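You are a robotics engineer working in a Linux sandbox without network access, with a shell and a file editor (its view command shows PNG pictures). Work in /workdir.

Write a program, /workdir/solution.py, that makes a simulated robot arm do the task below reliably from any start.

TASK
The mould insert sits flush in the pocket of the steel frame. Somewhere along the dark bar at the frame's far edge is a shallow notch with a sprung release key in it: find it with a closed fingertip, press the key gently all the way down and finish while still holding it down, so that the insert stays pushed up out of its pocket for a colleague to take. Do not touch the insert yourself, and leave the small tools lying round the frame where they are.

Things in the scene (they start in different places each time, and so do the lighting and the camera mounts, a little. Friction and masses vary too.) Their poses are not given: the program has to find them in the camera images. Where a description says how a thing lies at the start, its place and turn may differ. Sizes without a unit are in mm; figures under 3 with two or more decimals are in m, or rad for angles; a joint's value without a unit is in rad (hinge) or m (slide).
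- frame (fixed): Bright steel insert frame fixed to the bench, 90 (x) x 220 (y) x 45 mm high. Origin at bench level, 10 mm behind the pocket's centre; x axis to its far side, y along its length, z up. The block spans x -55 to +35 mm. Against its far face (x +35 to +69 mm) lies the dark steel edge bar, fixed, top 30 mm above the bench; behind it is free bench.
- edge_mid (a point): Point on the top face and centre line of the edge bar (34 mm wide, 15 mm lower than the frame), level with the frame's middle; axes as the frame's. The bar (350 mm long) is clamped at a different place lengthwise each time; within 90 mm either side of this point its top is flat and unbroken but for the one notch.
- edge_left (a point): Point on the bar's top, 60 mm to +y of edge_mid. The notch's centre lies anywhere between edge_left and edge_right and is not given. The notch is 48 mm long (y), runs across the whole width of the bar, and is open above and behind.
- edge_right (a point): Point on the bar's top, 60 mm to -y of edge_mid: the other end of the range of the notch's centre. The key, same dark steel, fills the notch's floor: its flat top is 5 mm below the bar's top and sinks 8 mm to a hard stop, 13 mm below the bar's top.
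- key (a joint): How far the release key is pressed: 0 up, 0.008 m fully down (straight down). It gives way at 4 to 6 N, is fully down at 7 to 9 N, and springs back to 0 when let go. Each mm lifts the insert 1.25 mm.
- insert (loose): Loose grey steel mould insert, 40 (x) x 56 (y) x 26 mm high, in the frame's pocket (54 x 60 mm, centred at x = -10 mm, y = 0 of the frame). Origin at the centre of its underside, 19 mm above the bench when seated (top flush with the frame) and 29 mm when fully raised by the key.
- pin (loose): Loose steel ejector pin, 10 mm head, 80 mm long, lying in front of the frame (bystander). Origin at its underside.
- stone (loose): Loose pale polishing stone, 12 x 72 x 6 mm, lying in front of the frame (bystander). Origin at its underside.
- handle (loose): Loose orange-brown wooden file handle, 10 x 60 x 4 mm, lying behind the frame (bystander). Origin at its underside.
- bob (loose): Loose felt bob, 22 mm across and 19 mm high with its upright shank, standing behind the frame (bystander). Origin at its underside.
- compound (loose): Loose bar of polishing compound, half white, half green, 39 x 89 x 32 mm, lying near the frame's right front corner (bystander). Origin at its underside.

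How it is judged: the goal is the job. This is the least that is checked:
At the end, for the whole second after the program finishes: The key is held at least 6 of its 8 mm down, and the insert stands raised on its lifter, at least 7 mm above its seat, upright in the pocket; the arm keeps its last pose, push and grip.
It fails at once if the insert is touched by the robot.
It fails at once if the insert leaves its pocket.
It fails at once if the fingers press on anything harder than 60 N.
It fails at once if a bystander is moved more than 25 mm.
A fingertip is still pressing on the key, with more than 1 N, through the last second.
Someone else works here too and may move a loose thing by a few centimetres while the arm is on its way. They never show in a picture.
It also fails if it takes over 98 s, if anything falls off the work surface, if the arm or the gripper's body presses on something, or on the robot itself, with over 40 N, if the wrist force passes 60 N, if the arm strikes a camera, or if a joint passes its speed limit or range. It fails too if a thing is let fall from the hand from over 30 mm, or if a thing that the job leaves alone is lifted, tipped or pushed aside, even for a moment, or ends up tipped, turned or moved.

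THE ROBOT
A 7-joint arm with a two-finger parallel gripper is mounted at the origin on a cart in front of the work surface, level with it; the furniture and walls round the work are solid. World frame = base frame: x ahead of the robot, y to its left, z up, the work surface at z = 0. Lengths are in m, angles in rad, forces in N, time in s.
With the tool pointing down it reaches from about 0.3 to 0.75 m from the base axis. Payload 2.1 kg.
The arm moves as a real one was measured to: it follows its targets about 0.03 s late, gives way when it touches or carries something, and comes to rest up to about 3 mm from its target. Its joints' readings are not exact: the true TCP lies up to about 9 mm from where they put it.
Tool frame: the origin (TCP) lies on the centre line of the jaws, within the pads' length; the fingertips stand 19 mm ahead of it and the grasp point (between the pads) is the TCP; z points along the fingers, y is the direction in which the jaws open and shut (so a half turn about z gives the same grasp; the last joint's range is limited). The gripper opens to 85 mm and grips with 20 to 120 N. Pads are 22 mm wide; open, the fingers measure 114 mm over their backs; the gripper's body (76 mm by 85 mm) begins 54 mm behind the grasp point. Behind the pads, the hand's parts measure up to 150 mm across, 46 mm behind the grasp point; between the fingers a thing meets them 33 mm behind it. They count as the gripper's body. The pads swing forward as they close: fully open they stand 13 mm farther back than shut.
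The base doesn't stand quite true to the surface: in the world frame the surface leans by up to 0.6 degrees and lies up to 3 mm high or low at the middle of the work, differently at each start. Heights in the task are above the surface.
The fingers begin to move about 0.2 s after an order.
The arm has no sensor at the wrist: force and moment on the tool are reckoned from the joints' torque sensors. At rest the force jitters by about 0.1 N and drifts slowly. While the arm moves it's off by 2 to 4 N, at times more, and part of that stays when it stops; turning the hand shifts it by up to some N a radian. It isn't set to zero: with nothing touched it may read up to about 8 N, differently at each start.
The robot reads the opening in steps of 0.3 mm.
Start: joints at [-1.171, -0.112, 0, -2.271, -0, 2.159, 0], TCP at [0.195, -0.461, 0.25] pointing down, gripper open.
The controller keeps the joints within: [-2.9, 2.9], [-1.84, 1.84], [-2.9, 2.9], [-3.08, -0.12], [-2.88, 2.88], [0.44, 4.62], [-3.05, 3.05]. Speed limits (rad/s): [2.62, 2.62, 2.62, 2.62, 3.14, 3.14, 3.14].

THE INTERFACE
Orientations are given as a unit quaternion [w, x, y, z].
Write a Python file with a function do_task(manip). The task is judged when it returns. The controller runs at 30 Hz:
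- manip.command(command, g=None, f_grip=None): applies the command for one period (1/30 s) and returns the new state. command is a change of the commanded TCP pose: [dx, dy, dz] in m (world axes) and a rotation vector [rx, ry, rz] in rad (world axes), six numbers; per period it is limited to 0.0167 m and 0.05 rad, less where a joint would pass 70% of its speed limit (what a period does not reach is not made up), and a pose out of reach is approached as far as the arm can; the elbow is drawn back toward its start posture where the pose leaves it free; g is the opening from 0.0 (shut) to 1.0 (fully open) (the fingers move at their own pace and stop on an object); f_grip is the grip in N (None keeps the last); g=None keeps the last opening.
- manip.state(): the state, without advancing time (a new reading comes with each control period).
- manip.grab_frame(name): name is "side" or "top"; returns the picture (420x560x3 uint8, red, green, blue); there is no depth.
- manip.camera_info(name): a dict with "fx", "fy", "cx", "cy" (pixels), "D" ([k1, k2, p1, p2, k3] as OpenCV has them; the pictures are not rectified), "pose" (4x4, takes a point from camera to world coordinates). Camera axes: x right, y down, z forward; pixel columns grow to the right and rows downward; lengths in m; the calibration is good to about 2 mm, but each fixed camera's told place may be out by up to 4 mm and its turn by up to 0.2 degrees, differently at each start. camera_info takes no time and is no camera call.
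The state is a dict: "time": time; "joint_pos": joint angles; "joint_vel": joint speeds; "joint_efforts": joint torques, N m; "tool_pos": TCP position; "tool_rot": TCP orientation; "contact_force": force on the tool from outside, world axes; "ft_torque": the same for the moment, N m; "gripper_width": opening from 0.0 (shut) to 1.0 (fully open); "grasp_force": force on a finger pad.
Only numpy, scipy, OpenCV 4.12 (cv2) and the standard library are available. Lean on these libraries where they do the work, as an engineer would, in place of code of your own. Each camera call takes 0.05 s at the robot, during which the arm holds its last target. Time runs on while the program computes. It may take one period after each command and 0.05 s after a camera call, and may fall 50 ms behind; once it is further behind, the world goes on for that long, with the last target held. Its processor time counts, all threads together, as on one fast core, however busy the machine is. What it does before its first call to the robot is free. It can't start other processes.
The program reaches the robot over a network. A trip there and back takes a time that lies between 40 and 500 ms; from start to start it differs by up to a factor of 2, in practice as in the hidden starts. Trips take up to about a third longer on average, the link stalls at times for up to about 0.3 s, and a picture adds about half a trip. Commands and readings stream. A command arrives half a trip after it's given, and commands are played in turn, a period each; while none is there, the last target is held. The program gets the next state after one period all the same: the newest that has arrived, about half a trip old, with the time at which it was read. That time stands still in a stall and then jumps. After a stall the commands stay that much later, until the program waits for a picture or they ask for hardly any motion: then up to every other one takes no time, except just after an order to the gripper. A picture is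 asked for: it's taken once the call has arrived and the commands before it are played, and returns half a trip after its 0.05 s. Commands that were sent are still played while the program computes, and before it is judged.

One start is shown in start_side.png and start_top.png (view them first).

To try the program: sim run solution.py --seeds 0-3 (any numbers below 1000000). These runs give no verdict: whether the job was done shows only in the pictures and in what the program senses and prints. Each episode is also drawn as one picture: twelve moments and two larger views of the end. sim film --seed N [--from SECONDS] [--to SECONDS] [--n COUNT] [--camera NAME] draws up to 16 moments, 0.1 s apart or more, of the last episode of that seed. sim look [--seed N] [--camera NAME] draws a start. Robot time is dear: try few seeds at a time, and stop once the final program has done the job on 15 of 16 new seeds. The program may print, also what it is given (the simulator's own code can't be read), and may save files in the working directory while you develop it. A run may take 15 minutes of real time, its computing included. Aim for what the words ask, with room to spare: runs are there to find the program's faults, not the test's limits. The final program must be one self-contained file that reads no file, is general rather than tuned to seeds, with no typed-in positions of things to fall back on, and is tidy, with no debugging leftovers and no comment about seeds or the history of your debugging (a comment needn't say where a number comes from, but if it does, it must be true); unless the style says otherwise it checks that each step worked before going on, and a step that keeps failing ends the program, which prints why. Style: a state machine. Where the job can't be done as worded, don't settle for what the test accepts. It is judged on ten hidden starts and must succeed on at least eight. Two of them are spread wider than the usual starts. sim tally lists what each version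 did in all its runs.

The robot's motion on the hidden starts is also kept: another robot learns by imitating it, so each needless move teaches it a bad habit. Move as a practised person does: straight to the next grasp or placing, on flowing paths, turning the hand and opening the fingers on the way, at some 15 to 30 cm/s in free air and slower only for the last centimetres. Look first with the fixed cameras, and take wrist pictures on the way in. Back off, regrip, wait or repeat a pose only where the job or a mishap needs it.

View /workdir/start_side.png

View /workdir/start_top.png

```bash
cd /workdir; ls -la; sim --help; sim run --help; sim look --help; sim film --help; nproc
```

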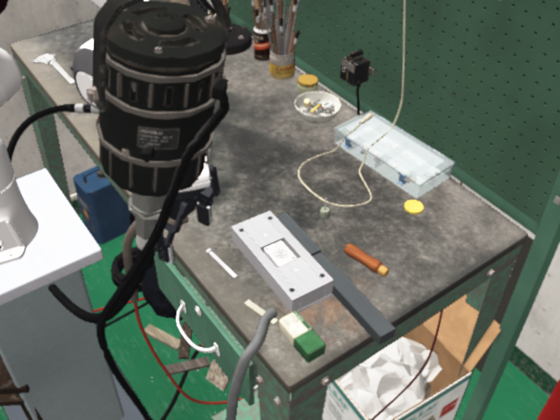

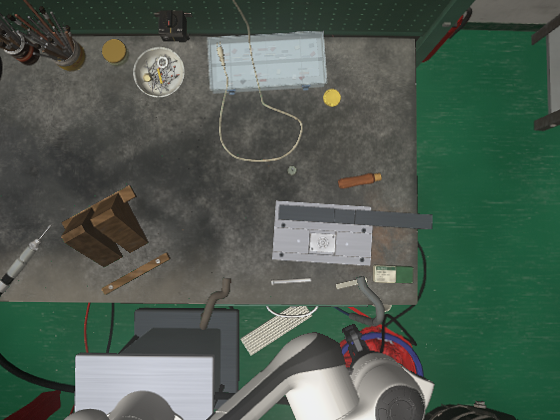

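```text
total 640
drwxr-xr-x  3 agent agent   4096 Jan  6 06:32 .
drwxr-xr-x 23 root  root    4096 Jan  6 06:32 ..
drwxr-xr-x  2 agent agent   4096 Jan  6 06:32 pics
-rw-r--r--  1 agent agent 330522 Jan  1  1970 start_side.png
-rw-r--r--  1 agent agent 309887 Jan  1  1970 start_top.png
usage: sim [-h] {run,look,film,tally} ...

positional arguments:
  {run,look,film,tally}

options:
  -h, --help            show this help message and exit
usage: sim run [-h] [--seeds SEEDS] [--film] program

positional arguments:
  program

options:
  -h, --help     show this help message and exit
  --seeds SEEDS
  --film
usage: sim look [-h] [--seed SEED] [--camera CAMERA]

options:
  -h, --help       show this help message and exit
  --seed SEED
  --camera CAMERA
usage: sim film [-h] [--seed SEED] [--from START] [--to STOP] [--n N]
                [--camera CAMERA]

options:
  -h, --help       show this help message and exit
  --seed SEED
  --from START
  --to STOP
  --n N
  --camera CAMERA
4
```

```bash
cd /workdir; mkdir -p dev; cat > dev/grab.py <<'E'
import numpy as np, cv2, pickle, time, os
def do_task(m):
    s=m.state(); print(s)
    d={}
    for n in ("top","side"):
        d[n]=m.grab_frame(n); d[n+"_info"]=m.camera_info(n); print(d[n+"_info"]); print(m.state()["time"])
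    d["top2"]=m.grab_frame("top"); d["side2"]=m.grab_frame("side")
    i=0
    while os.path.exists(f"/workdir/dev/g{i}.pkl"): i+=1
    pickle.dump(d,open(f"/workdir/dev/g{i}.pkl","wb")); print("saved",i)
E
sim run dev/grab.py --seeds 0-1; ls dev pics; sim look --seed 2; sim tally; python3 -c "import cv2,scipy,matplotlib; print(cv2.__version__)"
```

```text
seed 0: ran (3.22 s)
  peaks (forces smoothed over 0.04 s; joint_speed as a share of its limit): {'wrist_N': 0.05, 'joint_speed': 0.0}
  printed:
    {'time': 0.0, 'joint_pos': array([-1.17101662e+00, -1.12224501e-01,  4.18179557e-05, -2.27265805e+00,
           -2.71901200e-05,  2.15853677e+00,  3.13865837e-05]), 'joint_vel': array([-0.00063868, -0.00020507, -0.00057564,  0.00014994,  0.00039599,
            0.00125945, -0.00070437]), 'joint_efforts': array([ -1.86274965, -29.672141  ,  -1.94198036,  26.51697243,
             0.29650318,   3.62198092,   0.04847983]), 'tool_pos': array([ 0.19428367, -0.45976596,  0.24972723]), 'tool_rot': array([-5.12696787e-04,  8.33437896e-01, -5.52612318e-01, -7.97976616e-04]), 'contact_force': array([ 2.46402214,  2.81870516, -4.5990348 ]), 'ft_torque': array([ 0.44207887, -0.20276592,  0.11063084]), 'grasp_force': 0.0, 'gripper_width': 0.9993442622950818}
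    {'fx': 594.4016654547912, 'fy': 594.4016654547912, 'cx': 276.77151044701606, 'cy': 200.86412525057085, 'D': array([-0.06982598,  0.        ,  0.        ,  0.        ,  0.        ]), 'pose': array([[ 0.00411129, -0.99851817,  0.0542638 ,  0.44875114],
           [-0.9999839 , -0.00389298,  0.00412812, -0.2824411 ],
           [-0.00391076, -0.0542799 , -0.9985181 ,  1.36643535],
           [ 0.        ,  0.        ,  0.        ,  1.        ]])}
    0.3333
    {'fx': 647.6890639762247, 'fy': 647.6890639762247, 'cx': 280.78348961241977, 'cy': 195.63683052473817, 'D': array([-0.13507561,  0.        ,  0.        ,  0.        ,  0.        ]), 'pose': array([[ 0.77379993, -0.43580525,  0.45968191, -0.09964012],
           [-0.63309076, -0.5083452 ,  0.58376471, -1.07105591],
           [-0.02073063, -0.74273747, -0.66926176,  0.93273964],
           [ 0.        ,  0.        ,  0.        ,  1.        ]])}
    0.8167
    saved 0
seed 1: ran (4.51 s)
  peaks (forces smoothed over 0.04 s; joint_speed as a share of its limit): {'wrist_N': 0.03, 'joint_speed': 0.0}
  printed:
    {'time': 0.0, 'joint_pos': array([-1.17099654e+00, -1.12204496e-01,  3.85356398e-06, -2.27267655e+00,
           -2.08114607e-05,  2.15858996e+00, -8.33169881e-06]), 'joint_vel': array([-0.0007178 , -0.00020178,  0.00088837,  0.00043485,  0.00045803,
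            0.00053656, -0.00058783]), 'joint_efforts': array([  1.09461637, -28.08815874,   1.02564755,  23.30060697,
             0.72799888,   2.42078263,  -0.11797593]), 'tool_pos': array([ 0.19427871, -0.45977318,  0.24971352]), 'tool_rot': array([-5.12646184e-04,  8.33443021e-01, -5.52604601e-01, -7.89203898e-04]), 'contact_force': array([-0.10990742, -4.05405233, -1.2228036 ]), 'ft_torque': array([-0.00059483,  0.00336837, -0.04558802]), 'grasp_force': 0.0, 'gripper_width': 0.9993442622950818}
    {'fx': 594.4016654547912, 'fy': 594.4016654547912, 'cx': 276.77151044701606, 'cy': 200.86412525057085, 'D': array([-0.06982598,  0.        ,  0.        ,  0.        ,  0.        ]), 'pose': array([[-0.01932245, -0.99958416,  0.02140445,  0.46203326],
           [-0.99978125,  0.01914597, -0.00841969, -0.28553596],
           [ 0.00800638, -0.02156246, -0.99973544,  1.36108952],
           [ 0.        ,  0.        ,  0.        ,  1.        ]])}
    0.55
    {'fx': 647.6890639762247, 'fy': 647.6890639762247, 'cx': 280.78348961241977, 'cy': 195.63683052473817, 'D': array([-0.13507561,  0.        ,  0.        ,  0.        ,  0.        ]), 'pose': array([[ 0.7826283 , -0.44314654,  0.43716596, -0.07432267],
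           [-0.62234629, -0.54196701,  0.56476266, -1.06012693],
           [-0.01334309, -0.71406786, -0.69994932,  0.96240173],
           [ 0.        ,  0.        ,  0.        ,  1.        ]])}
    1.35
    saved 1
2 run
dev:
g0.pkl
g1.pkl
grab.py

pics:
picture: /workdir/pics/look_1.png
version 1, dev/grab.py: 2 runs, on seeds 0-1; peak wrist force 0 N, highest fall 0 mm, largest shift of a thing to be left alone 0 mm
The program as it stands hasn't run.
Traceback (most recent call last):
  File "<string>", line 1, in <module>
    import cv2,scipy,matplotlib; print(cv2.__version__)
    ^^^^^^^^^^^^^^^^^^^^^^^^^^^
ModuleNotFoundError: No module named 'matplotlib'
```

View /workdir/pics/look_1.png

```bash
cd /workdir; cat > dev/rect.py <<'E'
import numpy as np, cv2, pickle, sys
def proj(P,info):
    T=np.linalg.inv(info['pose']); 
    p=P@T[:3,:3].T+T[:3,3]; x=p[...,0]/p[...,2]; y=p[...,1]/p[...,2]; k=1+info['D'][0]*(x*x+y*y)
    return np.stack([info['fx']*x*k+info['cx'],info['fy']*y*k+info['cy']],-1)
def ortho(img,info,z,x0=0.25,x1=0.6,y0=-0.65,y1=-0.15,r=0.0007):
    X,Y=np.meshgrid(np.arange(x1,x0,-r),np.arange(y1,y0,-r),indexing='ij')
    uv=proj(np.stack([X,Y,0*X+z],-1),info).astype(np.float32)
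    return cv2.remap(img,uv[...,0],uv[...,1],cv2.INTER_CUBIC)
if __name__=="__main__":
    rows=[]
    for i in sys.argv[1:]:
        d=pickle.load(open(f'dev/g{i}.pkl','rb'))
        rows.append(np.hstack([ortho(d[n],d[n+'_info'],0.03) for n in('top','side')]))
        print(np.std(d['top'].astype(float)-d['top2']))
    cv2.imwrite('dev/o.png',np.vstack(rows)[...,::-1])
E
python3 dev/rect.py 0 1
```

View /workdir/dev/o.png

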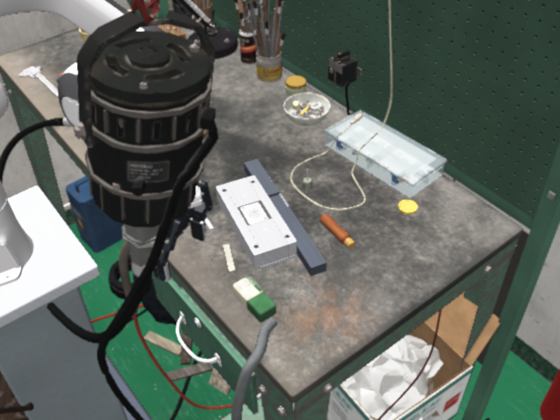

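```text
0.7027871397666019
0.7219249057058699
```

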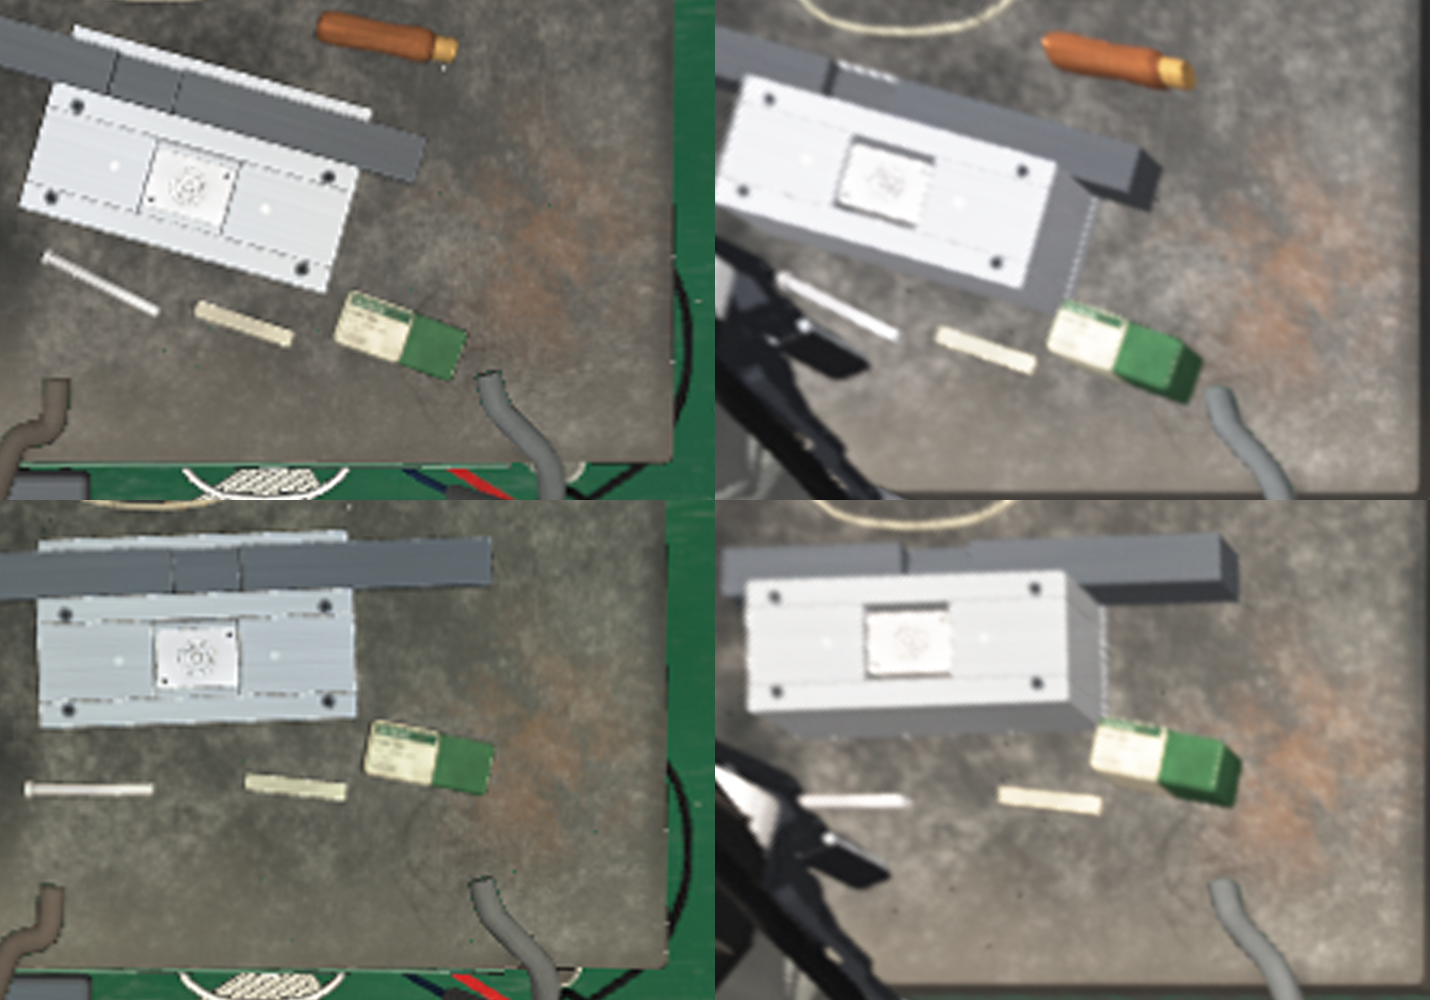

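```bash
cd /workdir; for s in $(seq 3 18); do for c in top side; do p=$(sim look --seed $s --camera $c | awk '{print $2}'); cp $p dev/l_${c}_$s.png; done; done; python3 - <<'E'
import cv2,numpy as np
for c,sl in(('top',np.s_[110:330,170:470]),('side',np.s_[140:380,130:430])):
    im=[cv2.imread(f'dev/l_{c}_{s}.png')[sl] for s in range(3,19)]
    cv2.imwrite(f'dev/m_{c}.png',cv2.resize(np.vstack([np.hstack(im[i:i+4]) for i in range(0,16,4)]),None,fx=1.4,fy=1.4,interpolation=cv2.INTER_CUBIC))
E
```

View /workdir/dev/m_top.png

View /workdir/dev/m_side.png

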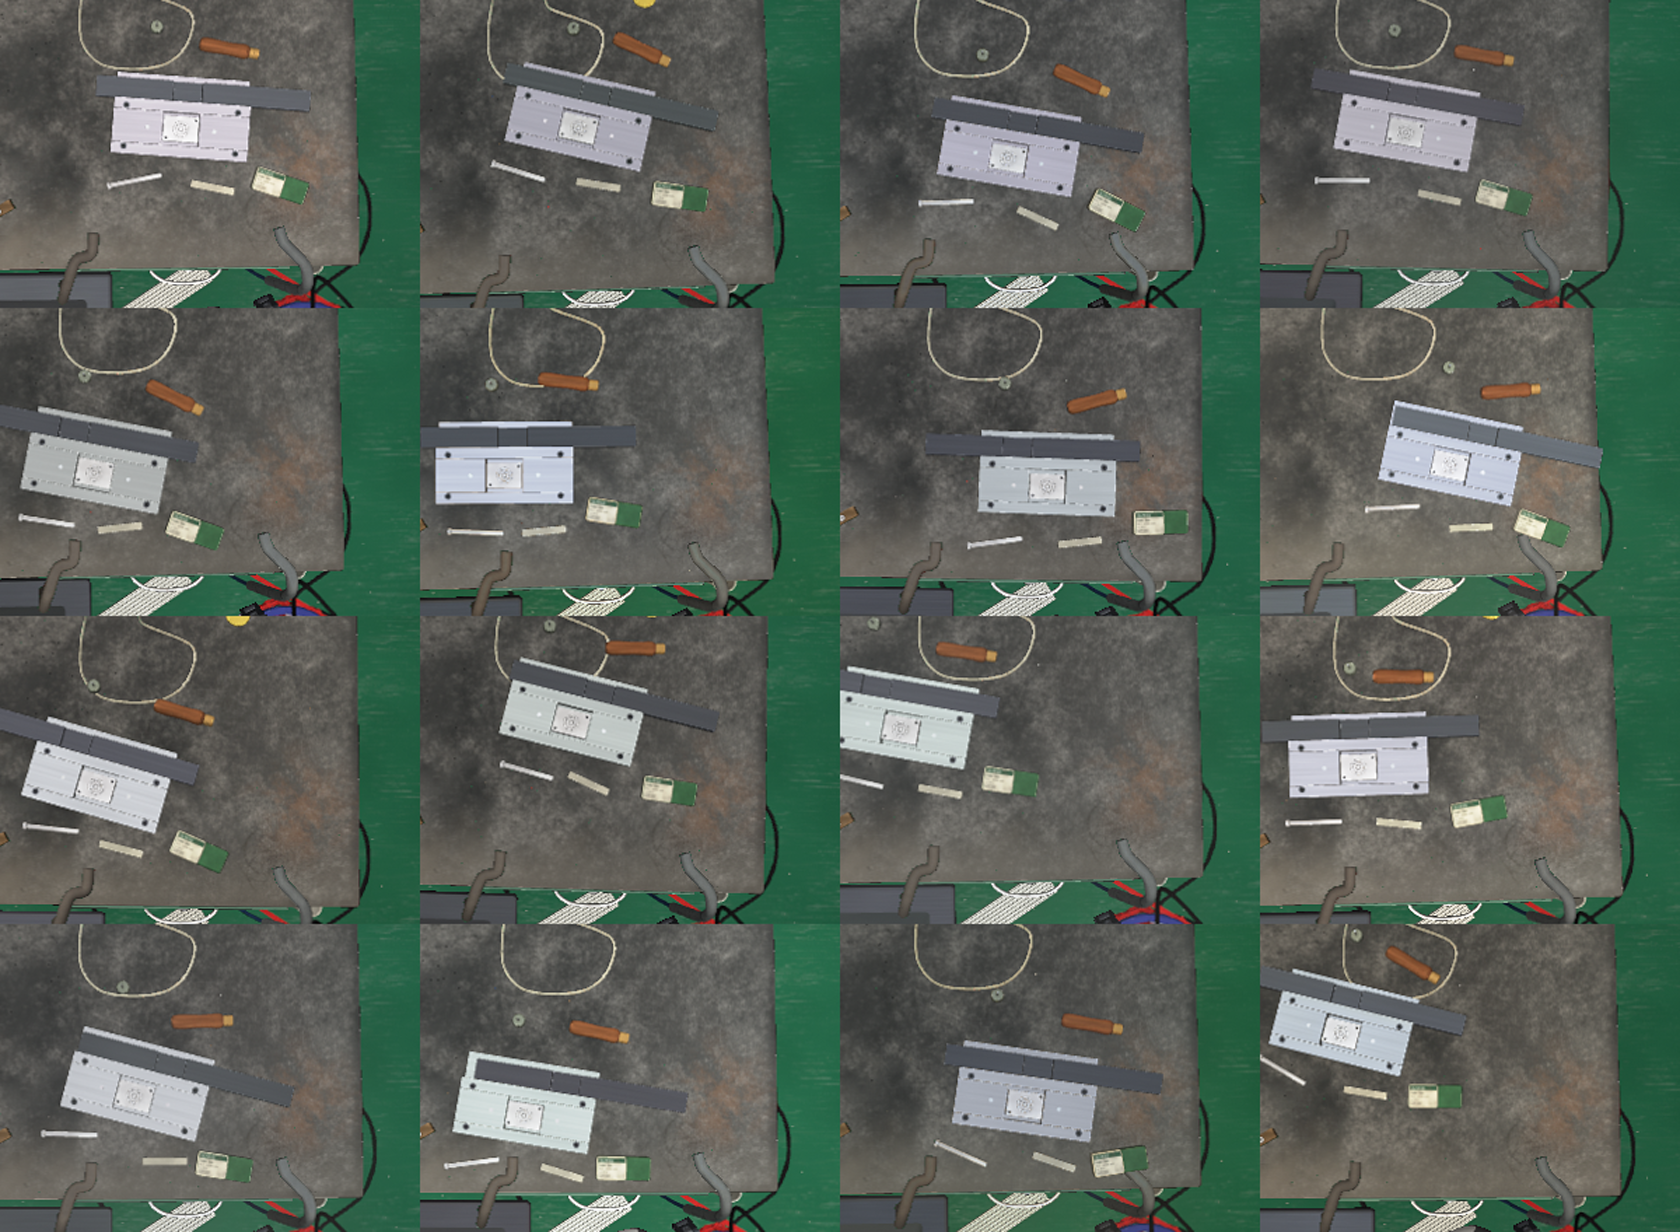

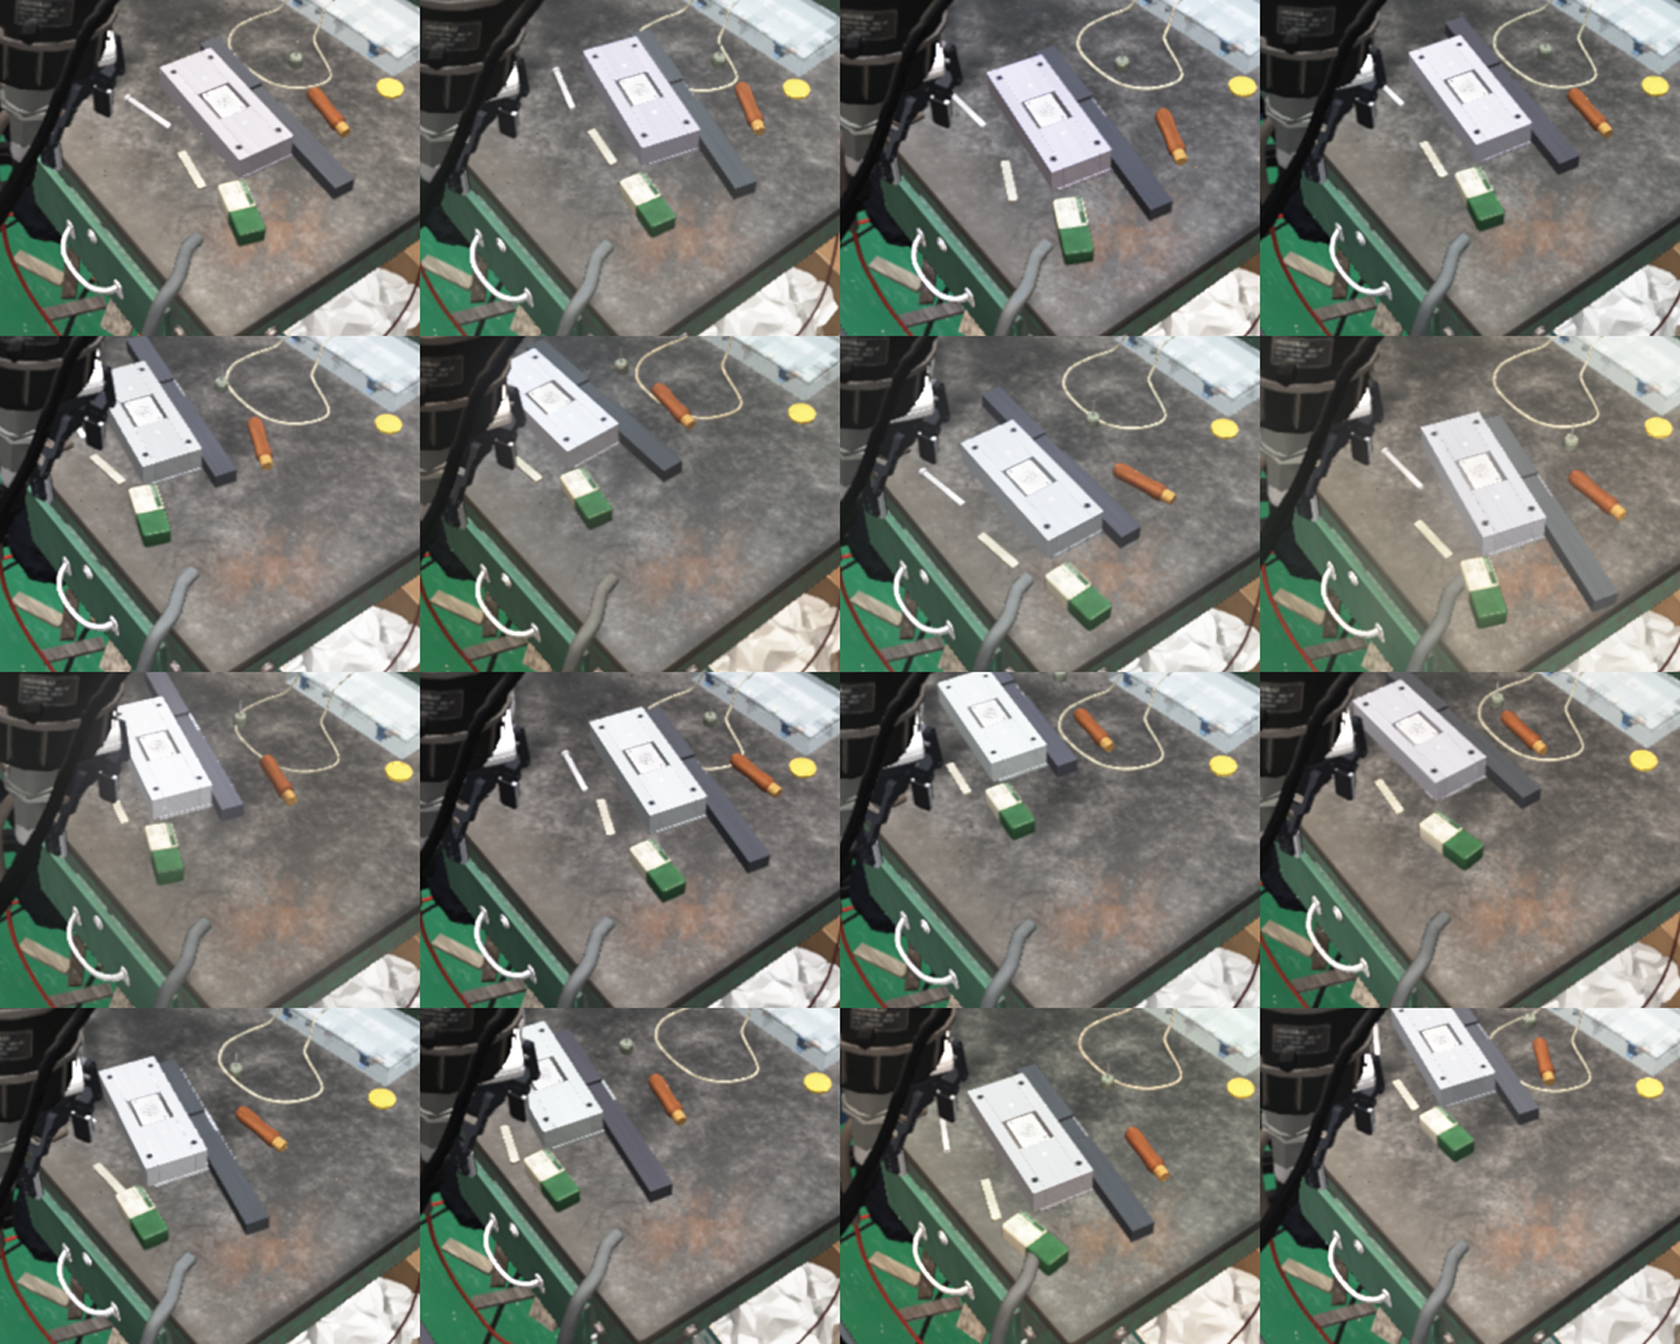

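```bash
cd /workdir; sed -i 's/; print(s)//; s/; print(d\[n+"_info"\])//; /top2/d' dev/grab.py; for s in 4 7 10 13 16 18; do sim run dev/grab.py --seeds $s | grep -v peaks | tr '\n' ' '; echo; done
cat > dev/vis.py <<'E'
import cv2
import numpy as np
from scipy import ndimage, optimize

FRAME_NEAR, FRAME_FAR, FRAME_HALF, FRAME_TOP = -0.055, 0.035, 0.110, 0.045
BAR_BACK, BAR_TOP = 0.069, 0.030
NOTCH_HALF, NOTCH_RANGE, NOTCH_DEPTH, KEY_TRAVEL = 0.024, 0.060, 0.005, 0.008


def to_world(pose, x, y, z):
    """Points given in the axes of a frame that lies at pose = (x, y, yaw)."""
    c, s = np.cos(pose[2]), np.sin(pose[2])
    return np.stack(np.broadcast_arrays(pose[0] + c * x - s * y, pose[1] + s * x + c * y, z), -1)


class View:
    """One picture with its calibration; gives the brightness seen at world points."""

    def __init__(self, picture, info):
        self.grey = cv2.cvtColor(picture, cv2.COLOR_RGB2GRAY).astype(np.float32)
        self.info = info
        self.from_world = np.linalg.inv(info["pose"])

    def at(self, points):
        p = points @ self.from_world[:3, :3].T + self.from_world[:3, 3]
        x, y = p[..., 0] / p[..., 2], p[..., 1] / p[..., 2]
        k1, k2, p1, p2, k3 = self.info["D"]
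        r2 = x * x + y * y
        k = 1 + r2 * (k1 + r2 * (k2 + r2 * k3))
        u = self.info["fx"] * (x * k + 2 * p1 * x * y + p2 * (r2 + 2 * x * x)) + self.info["cx"]
        v = self.info["fy"] * (y * k + p1 * (r2 + 2 * y * y) + 2 * p2 * x * y) + self.info["cy"]
        return cv2.remap(self.grey, u.astype(np.float32), v.astype(np.float32), cv2.INTER_LINEAR,
                         borderMode=cv2.BORDER_REPLICATE)


def match_frame(view):
    """Rough pose of the frame and its match score: a bright slab with a dark bar behind it."""
    cell = 0.004
    xs, ys = np.arange(0.10, 0.90, cell), np.arange(-0.85, 0.60, cell)
    plan = view.at(to_world((0, 0, 0), xs[:, None], ys[None, :], FRAME_TOP))
    half = 36
    u, v = np.mgrid[-half:half + 1, -half:half + 1] * cell
    best = (-1.0, None)
    for yaw in np.radians(np.arange(-48, 49, 4)):
        x, y = np.cos(yaw) * u + np.sin(yaw) * v, np.cos(yaw) * v - np.sin(yaw) * u
        slab = (x > FRAME_NEAR) & (x < FRAME_FAR) & (abs(y) < FRAME_HALF)
        rim = (x > FRAME_NEAR - 0.02) & (x < BAR_BACK) & (abs(y) < FRAME_HALF + 0.02) & ~slab
        template = (slab / slab.sum() - rim / rim.sum()).astype(np.float32)
        _, score, _, (col, row) = cv2.minMaxLoc(cv2.matchTemplate(np.log(plan + 20), template, cv2.TM_CCORR))
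        if score > best[0]:
            best = (score, np.array([xs[row + half], ys[col + half], yaw]))
    return best


def fit_outline(view, pose):
    """Pose that puts the outline of the frame's top on the picture's edges, and the share that fits."""
    along = np.linspace(-1, 1, 40) * (FRAME_HALF - 0.008)
    across = np.linspace(FRAME_NEAR + 0.008, FRAME_FAR - 0.008, 20)
    rim = np.array([(FRAME_FAR, y, 1, 0) for y in along] + [(FRAME_NEAR, y, -1, 0) for y in along]
                   + [(x, s * FRAME_HALF, 0, s) for s in (-1, 1) for x in across])
    x, y, nx, ny = rim.T[:, :, None]
    for reach in (0.016, 0.006):
        steps = np.arange(-reach, reach, 0.0004)
        profiles = view.at(to_world(pose, x + nx * steps, y + ny * steps, FRAME_TOP))
        fall = -ndimage.gaussian_filter1d(profiles, 3, axis=1, order=1)
        bright = ndimage.shift(profiles, (0, 9), order=0, mode="nearest")
        level = np.median(view.at(to_world(pose, across[:, None], along[None, :], FRAME_TOP)))
        fall *= bright > 0.85 * level
        found = steps[fall.argmax(1)][:, None]
        edges = to_world(pose, x + nx * found, y + ny * found, 0)[:, 0]

        def misfit(p):
            normals = to_world((0, 0, p[2]), nx, ny, 0)[:, 0]
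            return np.sum((edges - to_world(p, x, y, 0)[:, 0]) * normals, 1)

        fit = optimize.least_squares(misfit, pose, loss="cauchy", f_scale=0.001, x_scale=(1, 1, 10))
        pose = fit.x
    return pose, np.mean(abs(fit.fun) < 0.0015)


def dark_lines(view, pose, ys, x_from, z):
    """How much darker than its surroundings the bar is at each of the places ys along it."""
    xs = np.linspace(x_from, BAR_BACK - 0.004, 12)
    profile = view.at(to_world(pose, xs[:, None], ys[None, :], z)).mean(0)
    return 1 - ndimage.gaussian_filter1d(profile, 2) / ndimage.median_filter(profile, 41)
E
cat > dev/tv.py <<'E'
import sys,pickle,glob,time; sys.path.insert(0,'dev')
from vis import *
np.set_printoptions(precision=4,suppress=True)
rows=[]
for f in sorted(glob.glob('dev/g*.pkl')):
    d=pickle.load(open(f,'rb')); t=time.process_time()
    T,S=[View(d[n],d[n+'_info']) for n in('top','side')]
    sc,p=match_frame(T); t1=time.process_time()-t
    pt,qt=fit_outline(T,p); ps,qs=fit_outline(S,pt)
    ys=np.arange(-0.1,0.1,0.0005)
    a=dark_lines(T,pt,ys,0.042,0.028); b=dark_lines(S,ps,ys,0.053,0.0275)
    pair=a[:-96]+a[96:]; c=ys[48:-48]
    print(f,'%.2f'%sc,pt,'%.2f'%qt,(ps-pt)*1000,'%.2f'%qs,'top %.4f %.2f side %.4f %.2f 2nd %.2f'%(c[pair.argmax()],pair.max(),ys[b.argmax()]-.024,b.max(),b[abs(ys-ys[b.argmax()])>.006].max()),'t %.2f %.2f'%(t1,time.process_time()-t))
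    ims=[]
    for V,q in((T,pt),(S,ps)):
        X,Y=np.meshgrid(np.arange(.09,-.07,-.0007),np.arange(.14,-.14,-.0007),indexing='ij')
        im=cv2.cvtColor(V.at(to_world(q,X,Y,.045)).astype(np.uint8),cv2.COLOR_GRAY2BGR)
        cv2.rectangle(im,(round(.03/.0007),round(.055/.0007)),(round(.25/.0007),round(.145/.0007)),(0,0,255),1); ims.append(im)
    rows.append(np.hstack(ims))
rows=rows[-12:]
if len(rows)%2: rows.append(rows[0]*0)
cv2.imwrite('dev/o.png',np.vstack([np.hstack(rows[i:i+2]) for i in range(0,len(rows),2)]))
E
python3 dev/tv.py
```

View /workdir/dev/o.png

```text
seed 4: ran (2.9 s)   printed:     0.55     1.35     saved 2 1 run 
seed 7: ran (2.9 s)   printed:     0.55     1.35     saved 3 1 run 
seed 10: ran (2.52 s)   printed:     0.425     1.0333     saved 4 1 run 
seed 13: ran (2.84 s)   printed:     0.5333     1.3     saved 5 1 run 
seed 16: ran (2.78 s)   printed:     0.5167     1.25     saved 6 1 run 
seed 18: ran (2.83 s)   printed:     0.525     1.2917     saved 7 1 run 
dev/g0.pkl 0.66 [ 0.4785 -0.285  -0.2767] 1.00 [-5.4416  0.4954 -0.1815] 0.86 top 0.0495 0.31 side 0.0505 0.33 2nd 0.01 t 0.05 0.09
dev/g1.pkl 0.53 [ 0.4992 -0.287   0.0336] 1.00 [ 3.2421 -9.1928 -1.9662] 1.00 top -0.0090 0.12 side -0.0100 0.26 2nd 0.01 t 0.04 0.07
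dev/g2.pkl 0.60 [ 0.5372 -0.3124 -0.2553] 1.00 [ 1.9679 -5.7086  4.5329] 1.00 top -0.0145 0.09 side -0.0155 0.27 2nd 0.02 t 0.04 0.06
dev/g3.pkl 0.60 [ 0.4468 -0.2267 -0.2018] 1.00 [ -0.7121   2.9276 -11.4358] 0.70 top 0.0450 0.21 side 0.0480 0.27 2nd 0.01 t 0.03 0.05
dev/g4.pkl 0.51 [ 0.4633 -0.376  -0.2318] 1.00 [-1.1621  4.2287  0.9054] 0.94 top -0.0435 0.33 side -0.0445 0.21 2nd 0.01 t 0.03 0.05
dev/g5.pkl 0.68 [ 0.5353 -0.1425 -0.1938] 1.00 [-8.8693 -3.768  -0.7589] 0.86 top 0.0535 0.21 side 0.0530 0.24 2nd 0.03 t 0.03 0.05
dev/g6.pkl 0.64 [ 0.406  -0.2148 -0.165 ] 0.99 [ 7.9509  3.3565 -1.6759] 0.62 top -0.0575 0.17 side -0.0565 0.38 2nd 0.04 t 0.03 0.05
dev/g7.pkl 0.67 [ 0.5517 -0.1671 -0.2536] 1.00 [-1.3004  1.9273  3.6627] 0.72 top 0.0080 0.34 side 0.0100 0.31 2nd 0.01 t 0.03 0.05
```

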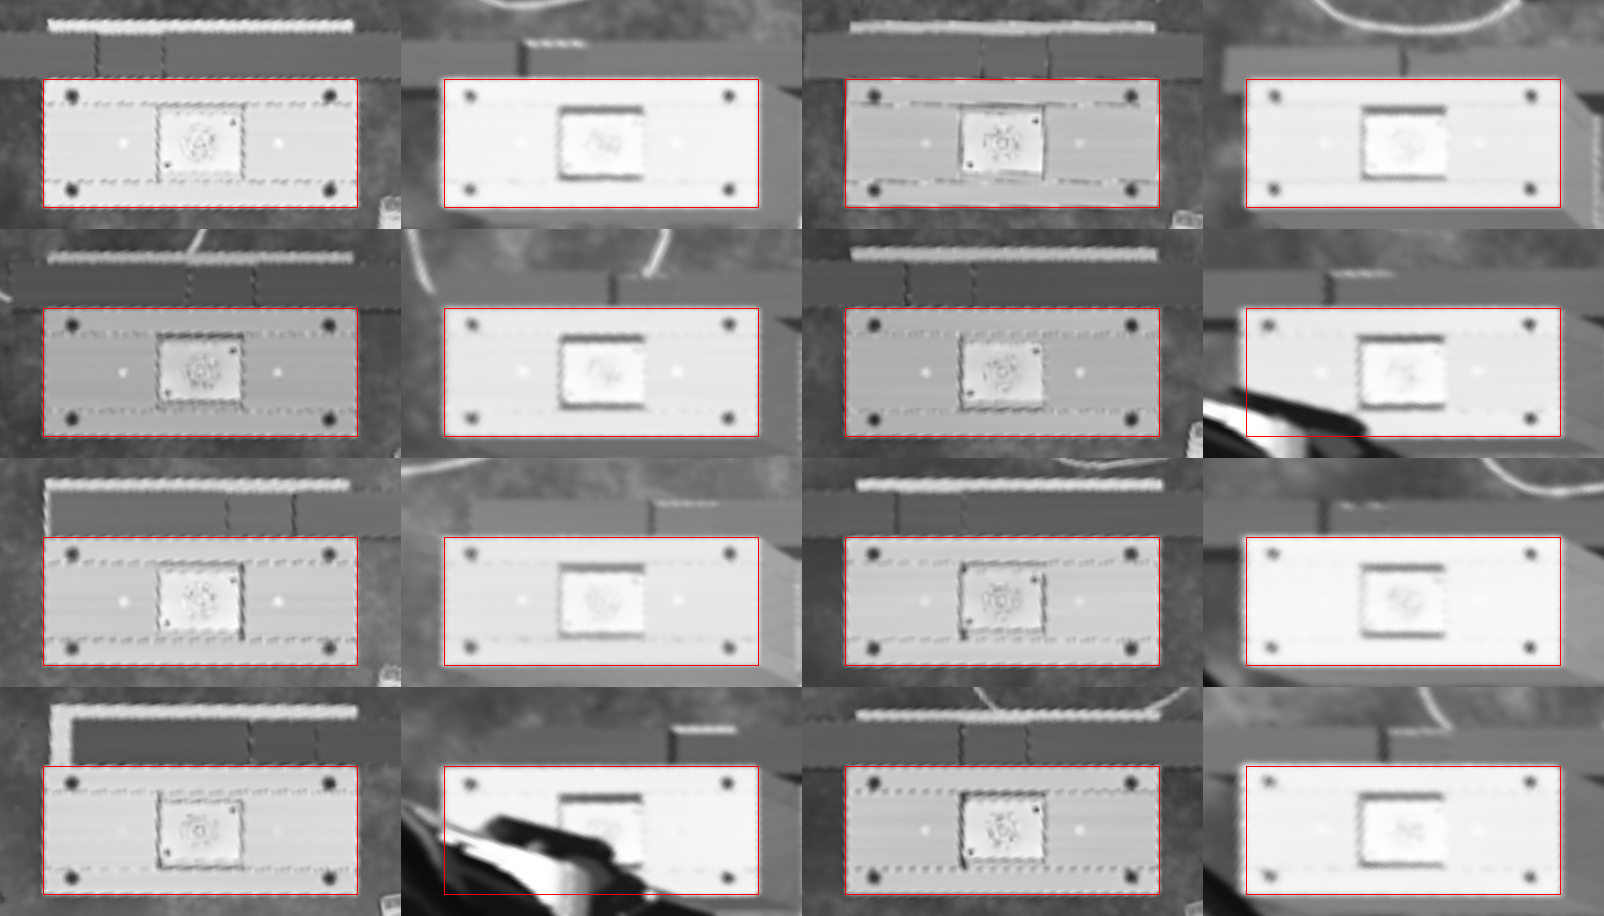

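```bash
cd /workdir; cat dev/vis.py > dev/exp.py; cat >> dev/exp.py <<'E'

import pickle,os
from scipy.spatial.transform import Rotation as R
def do_task(m):
    d={}
    for n in ("top","side"):
        d[n]=m.grab_frame(n); d[n+"_info"]=m.camera_info(n)
    T,S=[View(d[n],d[n+'_info']) for n in('top','side')]
    sc,p=match_frame(T); pt,qt=fit_outline(T,p); ps,qs=fit_outline(S,pt)
    ys=np.arange(-0.1,0.1,0.0005); ny=ys[dark_lines(S,ps,ys,0.053,0.0275).argmax()]-.024
    pose=(pt+ps)/2; pose[2]=pt[2]
    s=m.state(); cmd=s['tool_pos'].copy(); log=[]
    r0=R.from_quat(s['tool_rot'],scalar_first=True); r1=R.from_euler('z',pose[2])*R.from_euler('x',np.pi)
    rv=(r1*r0.inv()).as_rotvec()
    Rf=R.from_euler('z',pose[2]); O=np.array([pose[0],pose[1],0])
    ph=[0]
    def step(dp,dr=np.zeros(3)):
        nonlocal s,cmd
        s=m.command(np.r_[dp,dr],g=0.0,f_grip=40); cmd=cmd+dp
        log.append(np.r_[ph[0],s['time'],Rf.inv().apply(cmd-O)-[0,ny,.019],Rf.inv().apply(s['tool_pos']-O)-[0,ny,.019],Rf.inv().apply(s['contact_force']),s['gripper_width'],s['grasp_force'],s['ft_torque']])
    def go(goal,n,rv=np.zeros(3),pz=1):
        ph[0]+=1
        a=cmd.copy(); u=np.linspace(0,1,n+1); w=u**3*(10-15*u+6*u*u)
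        for i in range(n): step((goal-a)*np.array([w[i+1]-w[i]]*2+[w[i+1]**pz-w[i]**pz]),rv*(w[i+1]-w[i]))
    def wait(n):
        ph[0]+=1
        for i in range(n): step(np.zeros(3))
    def until(v,axis,thr,n):
        ph[0]+=1
        f0=log[-1][8+axis]
        for i in range(n):
            step(Rf.apply(v)/30)
            if abs(log[-1][8+axis]-f0)>thr: break
    go(to_world(pose,.060,ny-.045,.019+.055),80,rv,2); wait(15)
    d['hover']=m.grab_frame('side'); d['hover_s']=m.state()
    until([0,0,-.012],2,6,110); wait(25)
    d['touch']=m.grab_frame('side'); d['touch_s']=m.state();d['touch_top']=m.grab_frame('top')
    until([0,.025,0],1,14,54); wait(20)
    until([0,0,-.008],2,10,100); wait(25)
    d['press']=m.grab_frame('side'); d['press_s']=m.state()
    until([-.008,0,0],0,15,130); wait(20)
    d['wall']=m.grab_frame('side'); d['wall_s']=m.state()
    d['log']=np.array(log); d['pose']=pose; d['pt']=pt; d['ps']=ps; d['ny']=ny
    i=0
    while os.path.exists(f"/workdir/dev/e{i}.pkl"): i+=1
    pickle.dump(d,open(f"/workdir/dev/e{i}.pkl","wb")); print("saved",i,pt,ps,ny)
E
sim run dev/exp.py --seeds 0-1
cat > dev/pl.py <<'E'
import sys,pickle,numpy as np
d=pickle.load(open(sys.argv[1],'rb')); L=d['log']
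for r in L[int(sys.argv[3]) if len(sys.argv)>3 else 0::int(sys.argv[2])]: print('%d %5.2f | %6.1f %6.1f %6.1f | %6.1f %6.1f %6.1f | %5.1f %5.1f %5.1f | %.2f %.0f'%(r[0],r[1],*r[2:8]*1000,*r[8:13]))
E
python3 dev/pl.py dev/e0.pkl 3
```

```text
seed 0: ran (16.33 s, 0.05 s of it while the program computed)
  peaks (forces smoothed over 0.04 s; joint_speed as a share of its limit): {'wrist_N': 28.81, 'joint_speed': 0.21}
  printed:
    saved 0 [ 0.47845353 -0.28496359 -0.27668389] [ 0.47301195 -0.28446822 -0.27686544] 0.05050000000000015
seed 1: ran (20.02 s, 0.05 s of it while the program computed)
  peaks (forces smoothed over 0.04 s; joint_speed as a share of its limit): {'wrist_N': 31.25, 'joint_speed': 0.23}
  printed:
    saved 1 [ 0.49920027 -0.28696417  0.03360188] [ 0.50244235 -0.29615692  0.03163573] -0.009999999999999905
seed 0 drawn, picture: /workdir/pics/film_10_0.png
seed 1 drawn, picture: /workdir/pics/film_10_1.png
2 run
1  0.90 | -222.9 -295.8  230.7 | -222.9 -295.8  230.7 |   1.7   3.0  -4.6 | 1.00 0
1  1.00 | -222.6 -295.5  230.7 | -222.9 -295.8  230.7 |   1.8   3.0  -4.8 | 1.00 0
1  1.10 | -221.3 -294.3  230.7 | -222.9 -295.8  230.7 |   1.8   3.0  -4.7 | 1.00 0
1  1.20 | -218.4 -291.7  230.7 | -222.9 -295.8  230.7 |   1.9   3.1  -4.8 | 1.00 0
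1  1.30 | -213.5 -287.5  230.5 | -222.9 -295.7  230.7 |   1.5   2.7  -4.3 | 1.00 0
1  1.40 | -206.5 -281.2  230.1 | -222.0 -295.1  230.7 |   0.2   4.7  -6.4 | 0.94 0
1  1.50 | -197.2 -273.0  229.3 | -219.3 -292.9  230.7 |  -0.8   3.9  -5.5 | 0.78 0
1  1.60 | -185.7 -262.8  227.7 | -214.5 -288.9  230.7 |  -0.4   4.0  -6.6 | 0.61 0
1  1.70 | -172.0 -250.6  225.0 | -207.6 -283.0  230.7 |  -1.7   1.1  -5.1 | 0.42 0
1  1.80 | -156.4 -236.8  221.0 | -198.9 -274.7  230.2 |  -0.1   0.7  -5.5 | 0.24 0
1  1.90 | -139.2 -221.5  215.3 | -187.7 -264.2  229.2 |  -0.4   0.9  -5.0 | 0.06 0
1  2.00 | -120.7 -205.1  207.8 | -174.1 -252.0  226.7 |  -2.8   2.5  -6.3 | 0.00 0
1  2.10 | -101.3 -188.0  198.2 | -158.8 -238.0  222.4 |  -1.9   1.3  -5.4 | 0.00 0
1  2.20 |  -81.5 -170.4  186.8 | -142.0 -222.4  216.5 |  -3.9   3.6  -5.5 | 0.00 0
1  2.30 |  -61.6 -152.8  173.6 | -123.6 -205.7  209.3 |  -2.5   3.1  -4.9 | 0.00 0
1  2.40 |  -42.3 -135.6  159.1 | -104.0 -188.1  200.1 |  -1.9   2.7  -5.4 | 0.00 0
1  2.50 |  -23.8 -119.2  143.6 |  -84.2 -170.2  188.7 |  -1.7   2.4  -5.2 | 0.00 0
1  2.60 |   -6.5 -104.0  127.9 |  -64.6 -152.6  175.5 |  -1.9   1.3  -5.4 | 0.00 0
1  2.70 |    9.1  -90.1  112.6 |  -45.3 -135.2  160.9 |  -2.2   2.1  -5.9 | 0.00 0
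1  2.80 |   22.8  -78.0   98.2 |  -26.8 -118.8  145.4 |  -1.6   0.6  -5.4 | 0.00 0
1  2.90 |   34.3  -67.8   85.5 |   -9.5 -103.5  129.4 |  -1.5   1.7  -4.6 | 0.00 0
1  3.00 |   43.6  -59.5   74.8 |    6.3  -89.7  113.8 |  -1.5   1.2  -5.3 | 0.00 0
1  3.10 |   50.6  -53.3   66.5 |   20.2  -77.5   99.1 |  -1.8   1.8  -4.5 | 0.00 0
1  3.20 |   55.5  -49.0   60.6 |   32.1  -66.9   86.1 |  -3.4   1.6  -5.2 | 0.00 0
1  3.30 |   58.3  -46.5   57.1 |   41.8  -58.4   75.1 |  -3.4   1.6  -6.7 | 0.00 0
1  3.40 |   59.7  -45.3   55.4 |   49.1  -52.4   66.6 |  -4.4   1.7  -4.5 | 0.00 0
1  3.50 |   60.0  -45.0   55.0 |   54.3  -48.2   60.6 |  -3.2   2.5  -4.7 | 0.00 0
2  3.60 |   60.0  -45.0   55.0 |   57.4  -45.9   57.0 |  -2.8   0.4  -6.0 | 0.00 0
2  3.70 |   60.0  -45.0   55.0 |   58.9  -45.2   55.5 |  -3.1   1.9  -5.2 | 0.00 0
2  3.80 |   60.0  -45.0   55.0 |   59.2  -45.4   55.3 |  -3.0   1.2  -5.0 | 0.00 0
2  3.90 |   60.0  -45.0   55.0 |   59.3  -45.7   55.2 |  -2.9   0.9  -4.8 | 0.00 0
2  4.00 |   60.0  -45.0   55.0 |   59.3  -45.7   55.0 |  -4.0   1.7  -4.4 | 0.00 0
3  4.58 |   60.0  -45.0   54.2 |   59.7  -45.6   54.6 |  -3.1   1.9  -5.2 | 0.00 0
3  4.67 |   60.0  -45.0   53.0 |   59.7  -45.6   54.6 |  -3.2   2.0  -5.2 | 0.00 0
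3  4.78 |   60.0  -45.0   51.8 |   59.7  -45.6   54.6 |  -3.1   1.7  -5.0 | 0.00 0
3  4.88 |   60.0  -45.0   50.6 |   59.6  -45.7   54.5 |  -3.2   1.8  -5.4 | 0.00 0
3  4.97 |   60.0  -45.0   49.4 |   59.5  -45.9   54.2 |  -3.6   1.8  -5.9 | 0.00 0
3  5.08 |   60.0  -45.0   48.2 |   59.6  -45.7   53.0 |  -2.2   0.7  -3.8 | 0.00 0
3  5.17 |   60.0  -45.0   47.0 |   59.6  -45.6   51.4 |  -3.7   0.4  -3.1 | 0.00 0
3  5.28 |   60.0  -45.0   45.8 |   59.6  -45.7   50.1 |  -2.6   1.0  -3.8 | 0.00 0
3  5.38 |   60.0  -45.0   44.6 |   59.6  -45.8   49.2 |  -2.8   2.5  -3.7 | 0.00 0
3  5.47 |   60.0  -45.0   43.4 |   59.6  -45.7   48.0 |  -2.3   1.6  -3.8 | 0.00 0
3  5.58 |   60.0  -45.0   42.2 |   59.6  -45.6   46.7 |  -1.9   1.9  -4.5 | 0.00 0
3  5.67 |   60.0  -45.0   41.0 |   59.6  -45.7   45.5 |  -1.8   1.2  -4.1 | 0.00 0
3  5.78 |   60.0  -45.0   39.8 |   59.6  -45.7   44.3 |  -2.4   2.1  -4.2 | 0.00 0
3  5.88 |   60.0  -45.0   38.6 |   59.6  -45.7   43.1 |  -1.4   2.6  -4.5 | 0.00 0
3  5.97 |   60.0  -45.0   37.4 |   59.6  -45.7   41.9 |  -1.7   1.4  -3.4 | 0.00 0
3  6.08 |   60.0  -45.0   36.2 |   59.6  -45.7   40.7 |  -2.5   3.1  -5.0 | 0.00 0
3  6.17 |   60.0  -45.0   35.0 |   59.5  -45.7   39.5 |  -1.8   2.8  -4.2 | 0.00 0
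3  6.28 |   60.0  -45.0   33.8 |   59.5  -45.6   38.3 |  -1.6   2.4  -5.0 | 0.00 0
3  6.38 |   60.0  -45.0   32.6 |   59.6  -45.7   37.4 |  -2.4   3.2  -3.4 | 0.00 0
3  6.47 |   60.0  -45.0   31.4 |   59.7  -45.7   37.3 |  -3.9   2.6  -0.1 | 0.00 1
4  6.58 |   60.0  -45.0   30.6 |   59.6  -45.7   37.2 |  -4.8   2.5   3.7 | 0.00 4
4  6.67 |   60.0  -45.0   30.6 |   59.6  -45.6   37.2 |  -5.7   3.0   6.9 | 0.00 5
4  6.78 |   60.0  -45.0   30.6 |   59.6  -45.6   37.1 |  -6.1   3.1   8.4 | 0.00 6
4  6.88 |   60.0  -45.0   30.6 |   59.6  -45.6   37.1 |  -6.9   3.3  10.1 | 0.00 7
4  6.97 |   60.0  -45.0   30.6 |   59.6  -45.6   37.1 |  -6.8   3.5  10.5 | 0.00 7
4  7.08 |   60.0  -45.0   30.6 |   59.6  -45.6   37.1 |  -6.8   3.4  10.5 | 0.00 7
4  7.17 |   60.0  -45.0   30.6 |   59.6  -45.6   37.1 |  -7.0   3.5  10.4 | 0.00 7
4  7.28 |   60.0  -45.0   30.6 |   59.6  -45.6   37.1 |  -6.7   3.5  10.3 | 0.00 7
4  7.38 |   60.0  -45.0   30.6 |   59.6  -45.6   37.1 |  -6.5   3.5  10.4 | 0.00 7
5  8.43 |   60.0  -42.5   30.6 |   59.6  -45.6   37.1 |  -6.4   3.6  10.4 | 0.00 7
5  8.53 |   60.0  -40.0   30.6 |   59.6  -45.6   37.1 |  -6.4   3.8  10.5 | 0.00 7
5  8.63 |   60.0  -37.5   30.6 |   59.6  -45.6   37.1 |  -6.4   3.4  10.3 | 0.00 7
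5  8.73 |   60.0  -35.0   30.6 |   59.6  -45.4   37.1 |  -6.7   0.9  10.3 | 0.00 7
5  8.83 |   60.0  -32.5   30.6 |   59.7  -45.3   37.1 |  -7.0  -2.2   9.5 | 0.00 7
5  8.93 |   60.0  -30.0   30.6 |   59.7  -45.1   37.1 |  -7.2  -5.4   9.3 | 0.00 7
5  9.03 |   60.0  -27.5   30.6 |   59.6  -44.9   37.1 |  -7.3  -9.8   9.0 | 0.00 7
6  9.13 |   60.0  -26.7   30.6 |   59.6  -44.6   37.1 |  -7.4 -12.2   8.5 | 0.00 7
6  9.23 |   60.0  -26.7   30.6 |   60.0  -43.2   37.1 |  -6.6 -12.0   7.7 | -0.00 6
6  9.33 |   60.0  -26.7   30.6 |   60.8  -39.5   37.1 |  -4.3 -10.7   6.8 | -0.00 6
6  9.43 |   60.0  -26.7   30.6 |   61.3  -37.0   37.1 |  -5.9 -12.1   5.8 | -0.00 6
6  9.53 |   60.0  -26.7   30.6 |   61.3  -37.0   37.1 |  -4.6 -10.6   5.6 | -0.00 6
6  9.63 |   60.0  -26.7   30.6 |   61.3  -37.0   37.1 |  -4.9 -10.5   5.8 | -0.00 6
6  9.73 |   60.0  -26.7   30.6 |   61.3  -36.9   37.1 |  -4.7 -11.0   5.8 | -0.00 6
7  9.83 |   60.0  -26.7   29.8 |   61.3  -37.0   37.1 |  -4.5 -11.1   6.2 | -0.00 6
7  9.93 |   60.0  -26.7   29.0 |   61.3  -37.0   37.1 |  -4.7 -11.3   6.6 | -0.00 6
7 10.03 |   60.0  -26.7   28.2 |   61.3  -36.9   37.1 |  -4.8 -11.4   6.5 | -0.00 6
7 10.13 |   60.0  -26.7   27.4 |   61.3  -36.9   37.1 |  -4.6 -10.9   8.2 | -0.00 7
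7 10.23 |   60.0  -26.7   26.6 |   61.3  -36.9   37.0 |  -5.0 -11.1   9.6 | -0.00 8
7 10.33 |   60.0  -26.7   25.8 |   61.3  -36.9   37.0 |  -5.2 -10.9  11.1 | -0.00 8
7 10.43 |   60.0  -26.7   25.0 |   61.3  -36.9   37.0 |  -5.6 -10.9  12.5 | -0.00 9
7 10.53 |   60.0  -26.7   24.2 |   61.3  -36.9   37.0 |  -6.2 -10.4  13.9 | -0.00 10
7 10.63 |   60.0  -26.7   23.4 |   61.3  -36.9   37.0 |  -6.4 -10.4  15.6 | -0.00 10
8 10.73 |   60.0  -26.7   23.1 |   61.2  -36.9   36.9 |  -6.9 -10.3  16.9 | -0.00 11
8 10.83 |   60.0  -26.7   23.1 |   61.2  -36.9   36.9 |  -7.2 -10.2  18.7 | -0.00 12
8 10.93 |   60.0  -26.7   23.1 |   61.2  -36.9   36.8 |  -7.6 -10.0  19.9 | -0.00 12
8 11.03 |   60.0  -26.7   23.1 |   61.2  -36.9   36.8 |  -7.8  -9.9  20.4 | -0.00 13
8 11.13 |   60.0  -26.7   23.1 |   61.1  -36.9   36.8 |  -7.7 -10.1  20.4 | -0.00 13
8 11.23 |   60.0  -26.7   23.1 |   61.2  -36.9   36.8 |  -7.9  -9.8  20.5 | -0.00 13
8 11.33 |   60.0  -26.7   23.1 |   61.2  -36.9   36.8 |  -8.1 -10.0  20.6 | -0.00 13
8 11.43 |   60.0  -26.7   23.1 |   61.2  -36.9   36.8 |  -8.1  -9.7  20.8 | -0.00 13
9 12.01 |   59.7  -26.7   23.1 |   61.2  -36.9   36.8 |  -7.9 -10.0  21.0 | -0.00 13
9 12.11 |   58.9  -26.7   23.1 |   61.2  -36.9   36.8 |  -7.9  -9.9  21.1 | -0.00 13
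9 12.21 |   58.1  -26.7   23.1 |   61.2  -36.9   36.8 |  -8.2  -9.9  21.1 | -0.00 13
9 12.31 |   57.3  -26.7   23.1 |   61.2  -36.9   36.8 |  -8.1  -9.7  21.1 | -0.00 13
9 12.41 |   56.5  -26.7   23.1 |   61.1  -36.9   36.8 |  -7.7  -9.7  20.9 | -0.00 13
9 12.51 |   55.7  -26.7   23.1 |   61.0  -36.9   36.7 |  -5.1  -8.9  20.8 | -0.00 13
9 12.61 |   54.9  -26.7   23.1 |   61.0  -36.9   36.8 |  -4.0  -8.7  20.3 | -0.00 13
9 12.71 |   54.1  -26.7   23.1 |   60.8  -36.9   36.7 |  -3.1  -8.4  19.9 | -0.00 13
9 12.81 |   53.3  -26.7   23.1 |   60.8  -36.8   36.7 |  -1.6  -7.4  19.3 | -0.00 12
9 12.91 |   52.5  -26.7   23.1 |   60.7  -36.9   36.7 |  -0.8  -8.8  19.3 | -0.00 12
9 13.01 |   51.7  -26.7   23.1 |   60.6  -36.8   36.7 |   1.1  -8.9  19.2 | -0.00 12
9 13.11 |   50.9  -26.7   23.1 |   60.5  -36.8   36.7 |   1.8  -8.6  18.6 | -0.00 12
9 13.21 |   50.1  -26.7   23.1 |   60.4  -36.8   36.7 |   2.7  -9.1  18.1 | -0.00 12
9 13.31 |   49.3  -26.7   23.1 |   60.3  -36.8   36.6 |   3.1 -10.2  17.3 | -0.00 11
9 13.41 |   48.5  -26.7   23.1 |   60.3  -36.8   36.7 |   2.7  -9.8  17.2 | -0.00 11
9 13.51 |   47.7  -26.7   23.1 |   60.2  -36.8   36.6 |   3.3  -9.3  17.0 | -0.00 11
9 13.61 |   46.9  -26.7   23.1 |   60.0  -36.8   36.6 |   5.2  -9.4  16.4 | -0.00 11
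9 13.71 |   46.1  -26.7   23.1 |   60.0  -36.8   36.6 |   6.7 -10.1  15.3 | -0.00 10
10 13.81 |   45.9  -26.7   23.1 |   59.9  -36.8   36.6 |   8.0  -9.4  15.1 | -0.00 10
10 13.91 |   45.9  -26.7   23.1 |   59.8  -36.7   36.5 |   8.4  -8.9  15.2 | -0.00 10
10 14.01 |   45.9  -26.7   23.1 |   59.7  -36.7   36.5 |   9.1  -8.7  14.5 | -0.00 10
10 14.11 |   45.9  -26.7   23.1 |   59.7  -36.7   36.6 |   9.1  -8.6  14.3 | -0.00 10
10 14.21 |   45.9  -26.7   23.1 |   59.7  -36.7   36.6 |   9.2  -8.7  14.5 | -0.00 10
10 14.31 |   45.9  -26.7   23.1 |   59.7  -36.7   36.6 |   9.2  -8.7  14.4 | -0.00 10
10 14.41 |   45.9  -26.7   23.1 |   59.7  -36.7   36.6 |   9.1  -8.7  14.5 | -0.00 10
```

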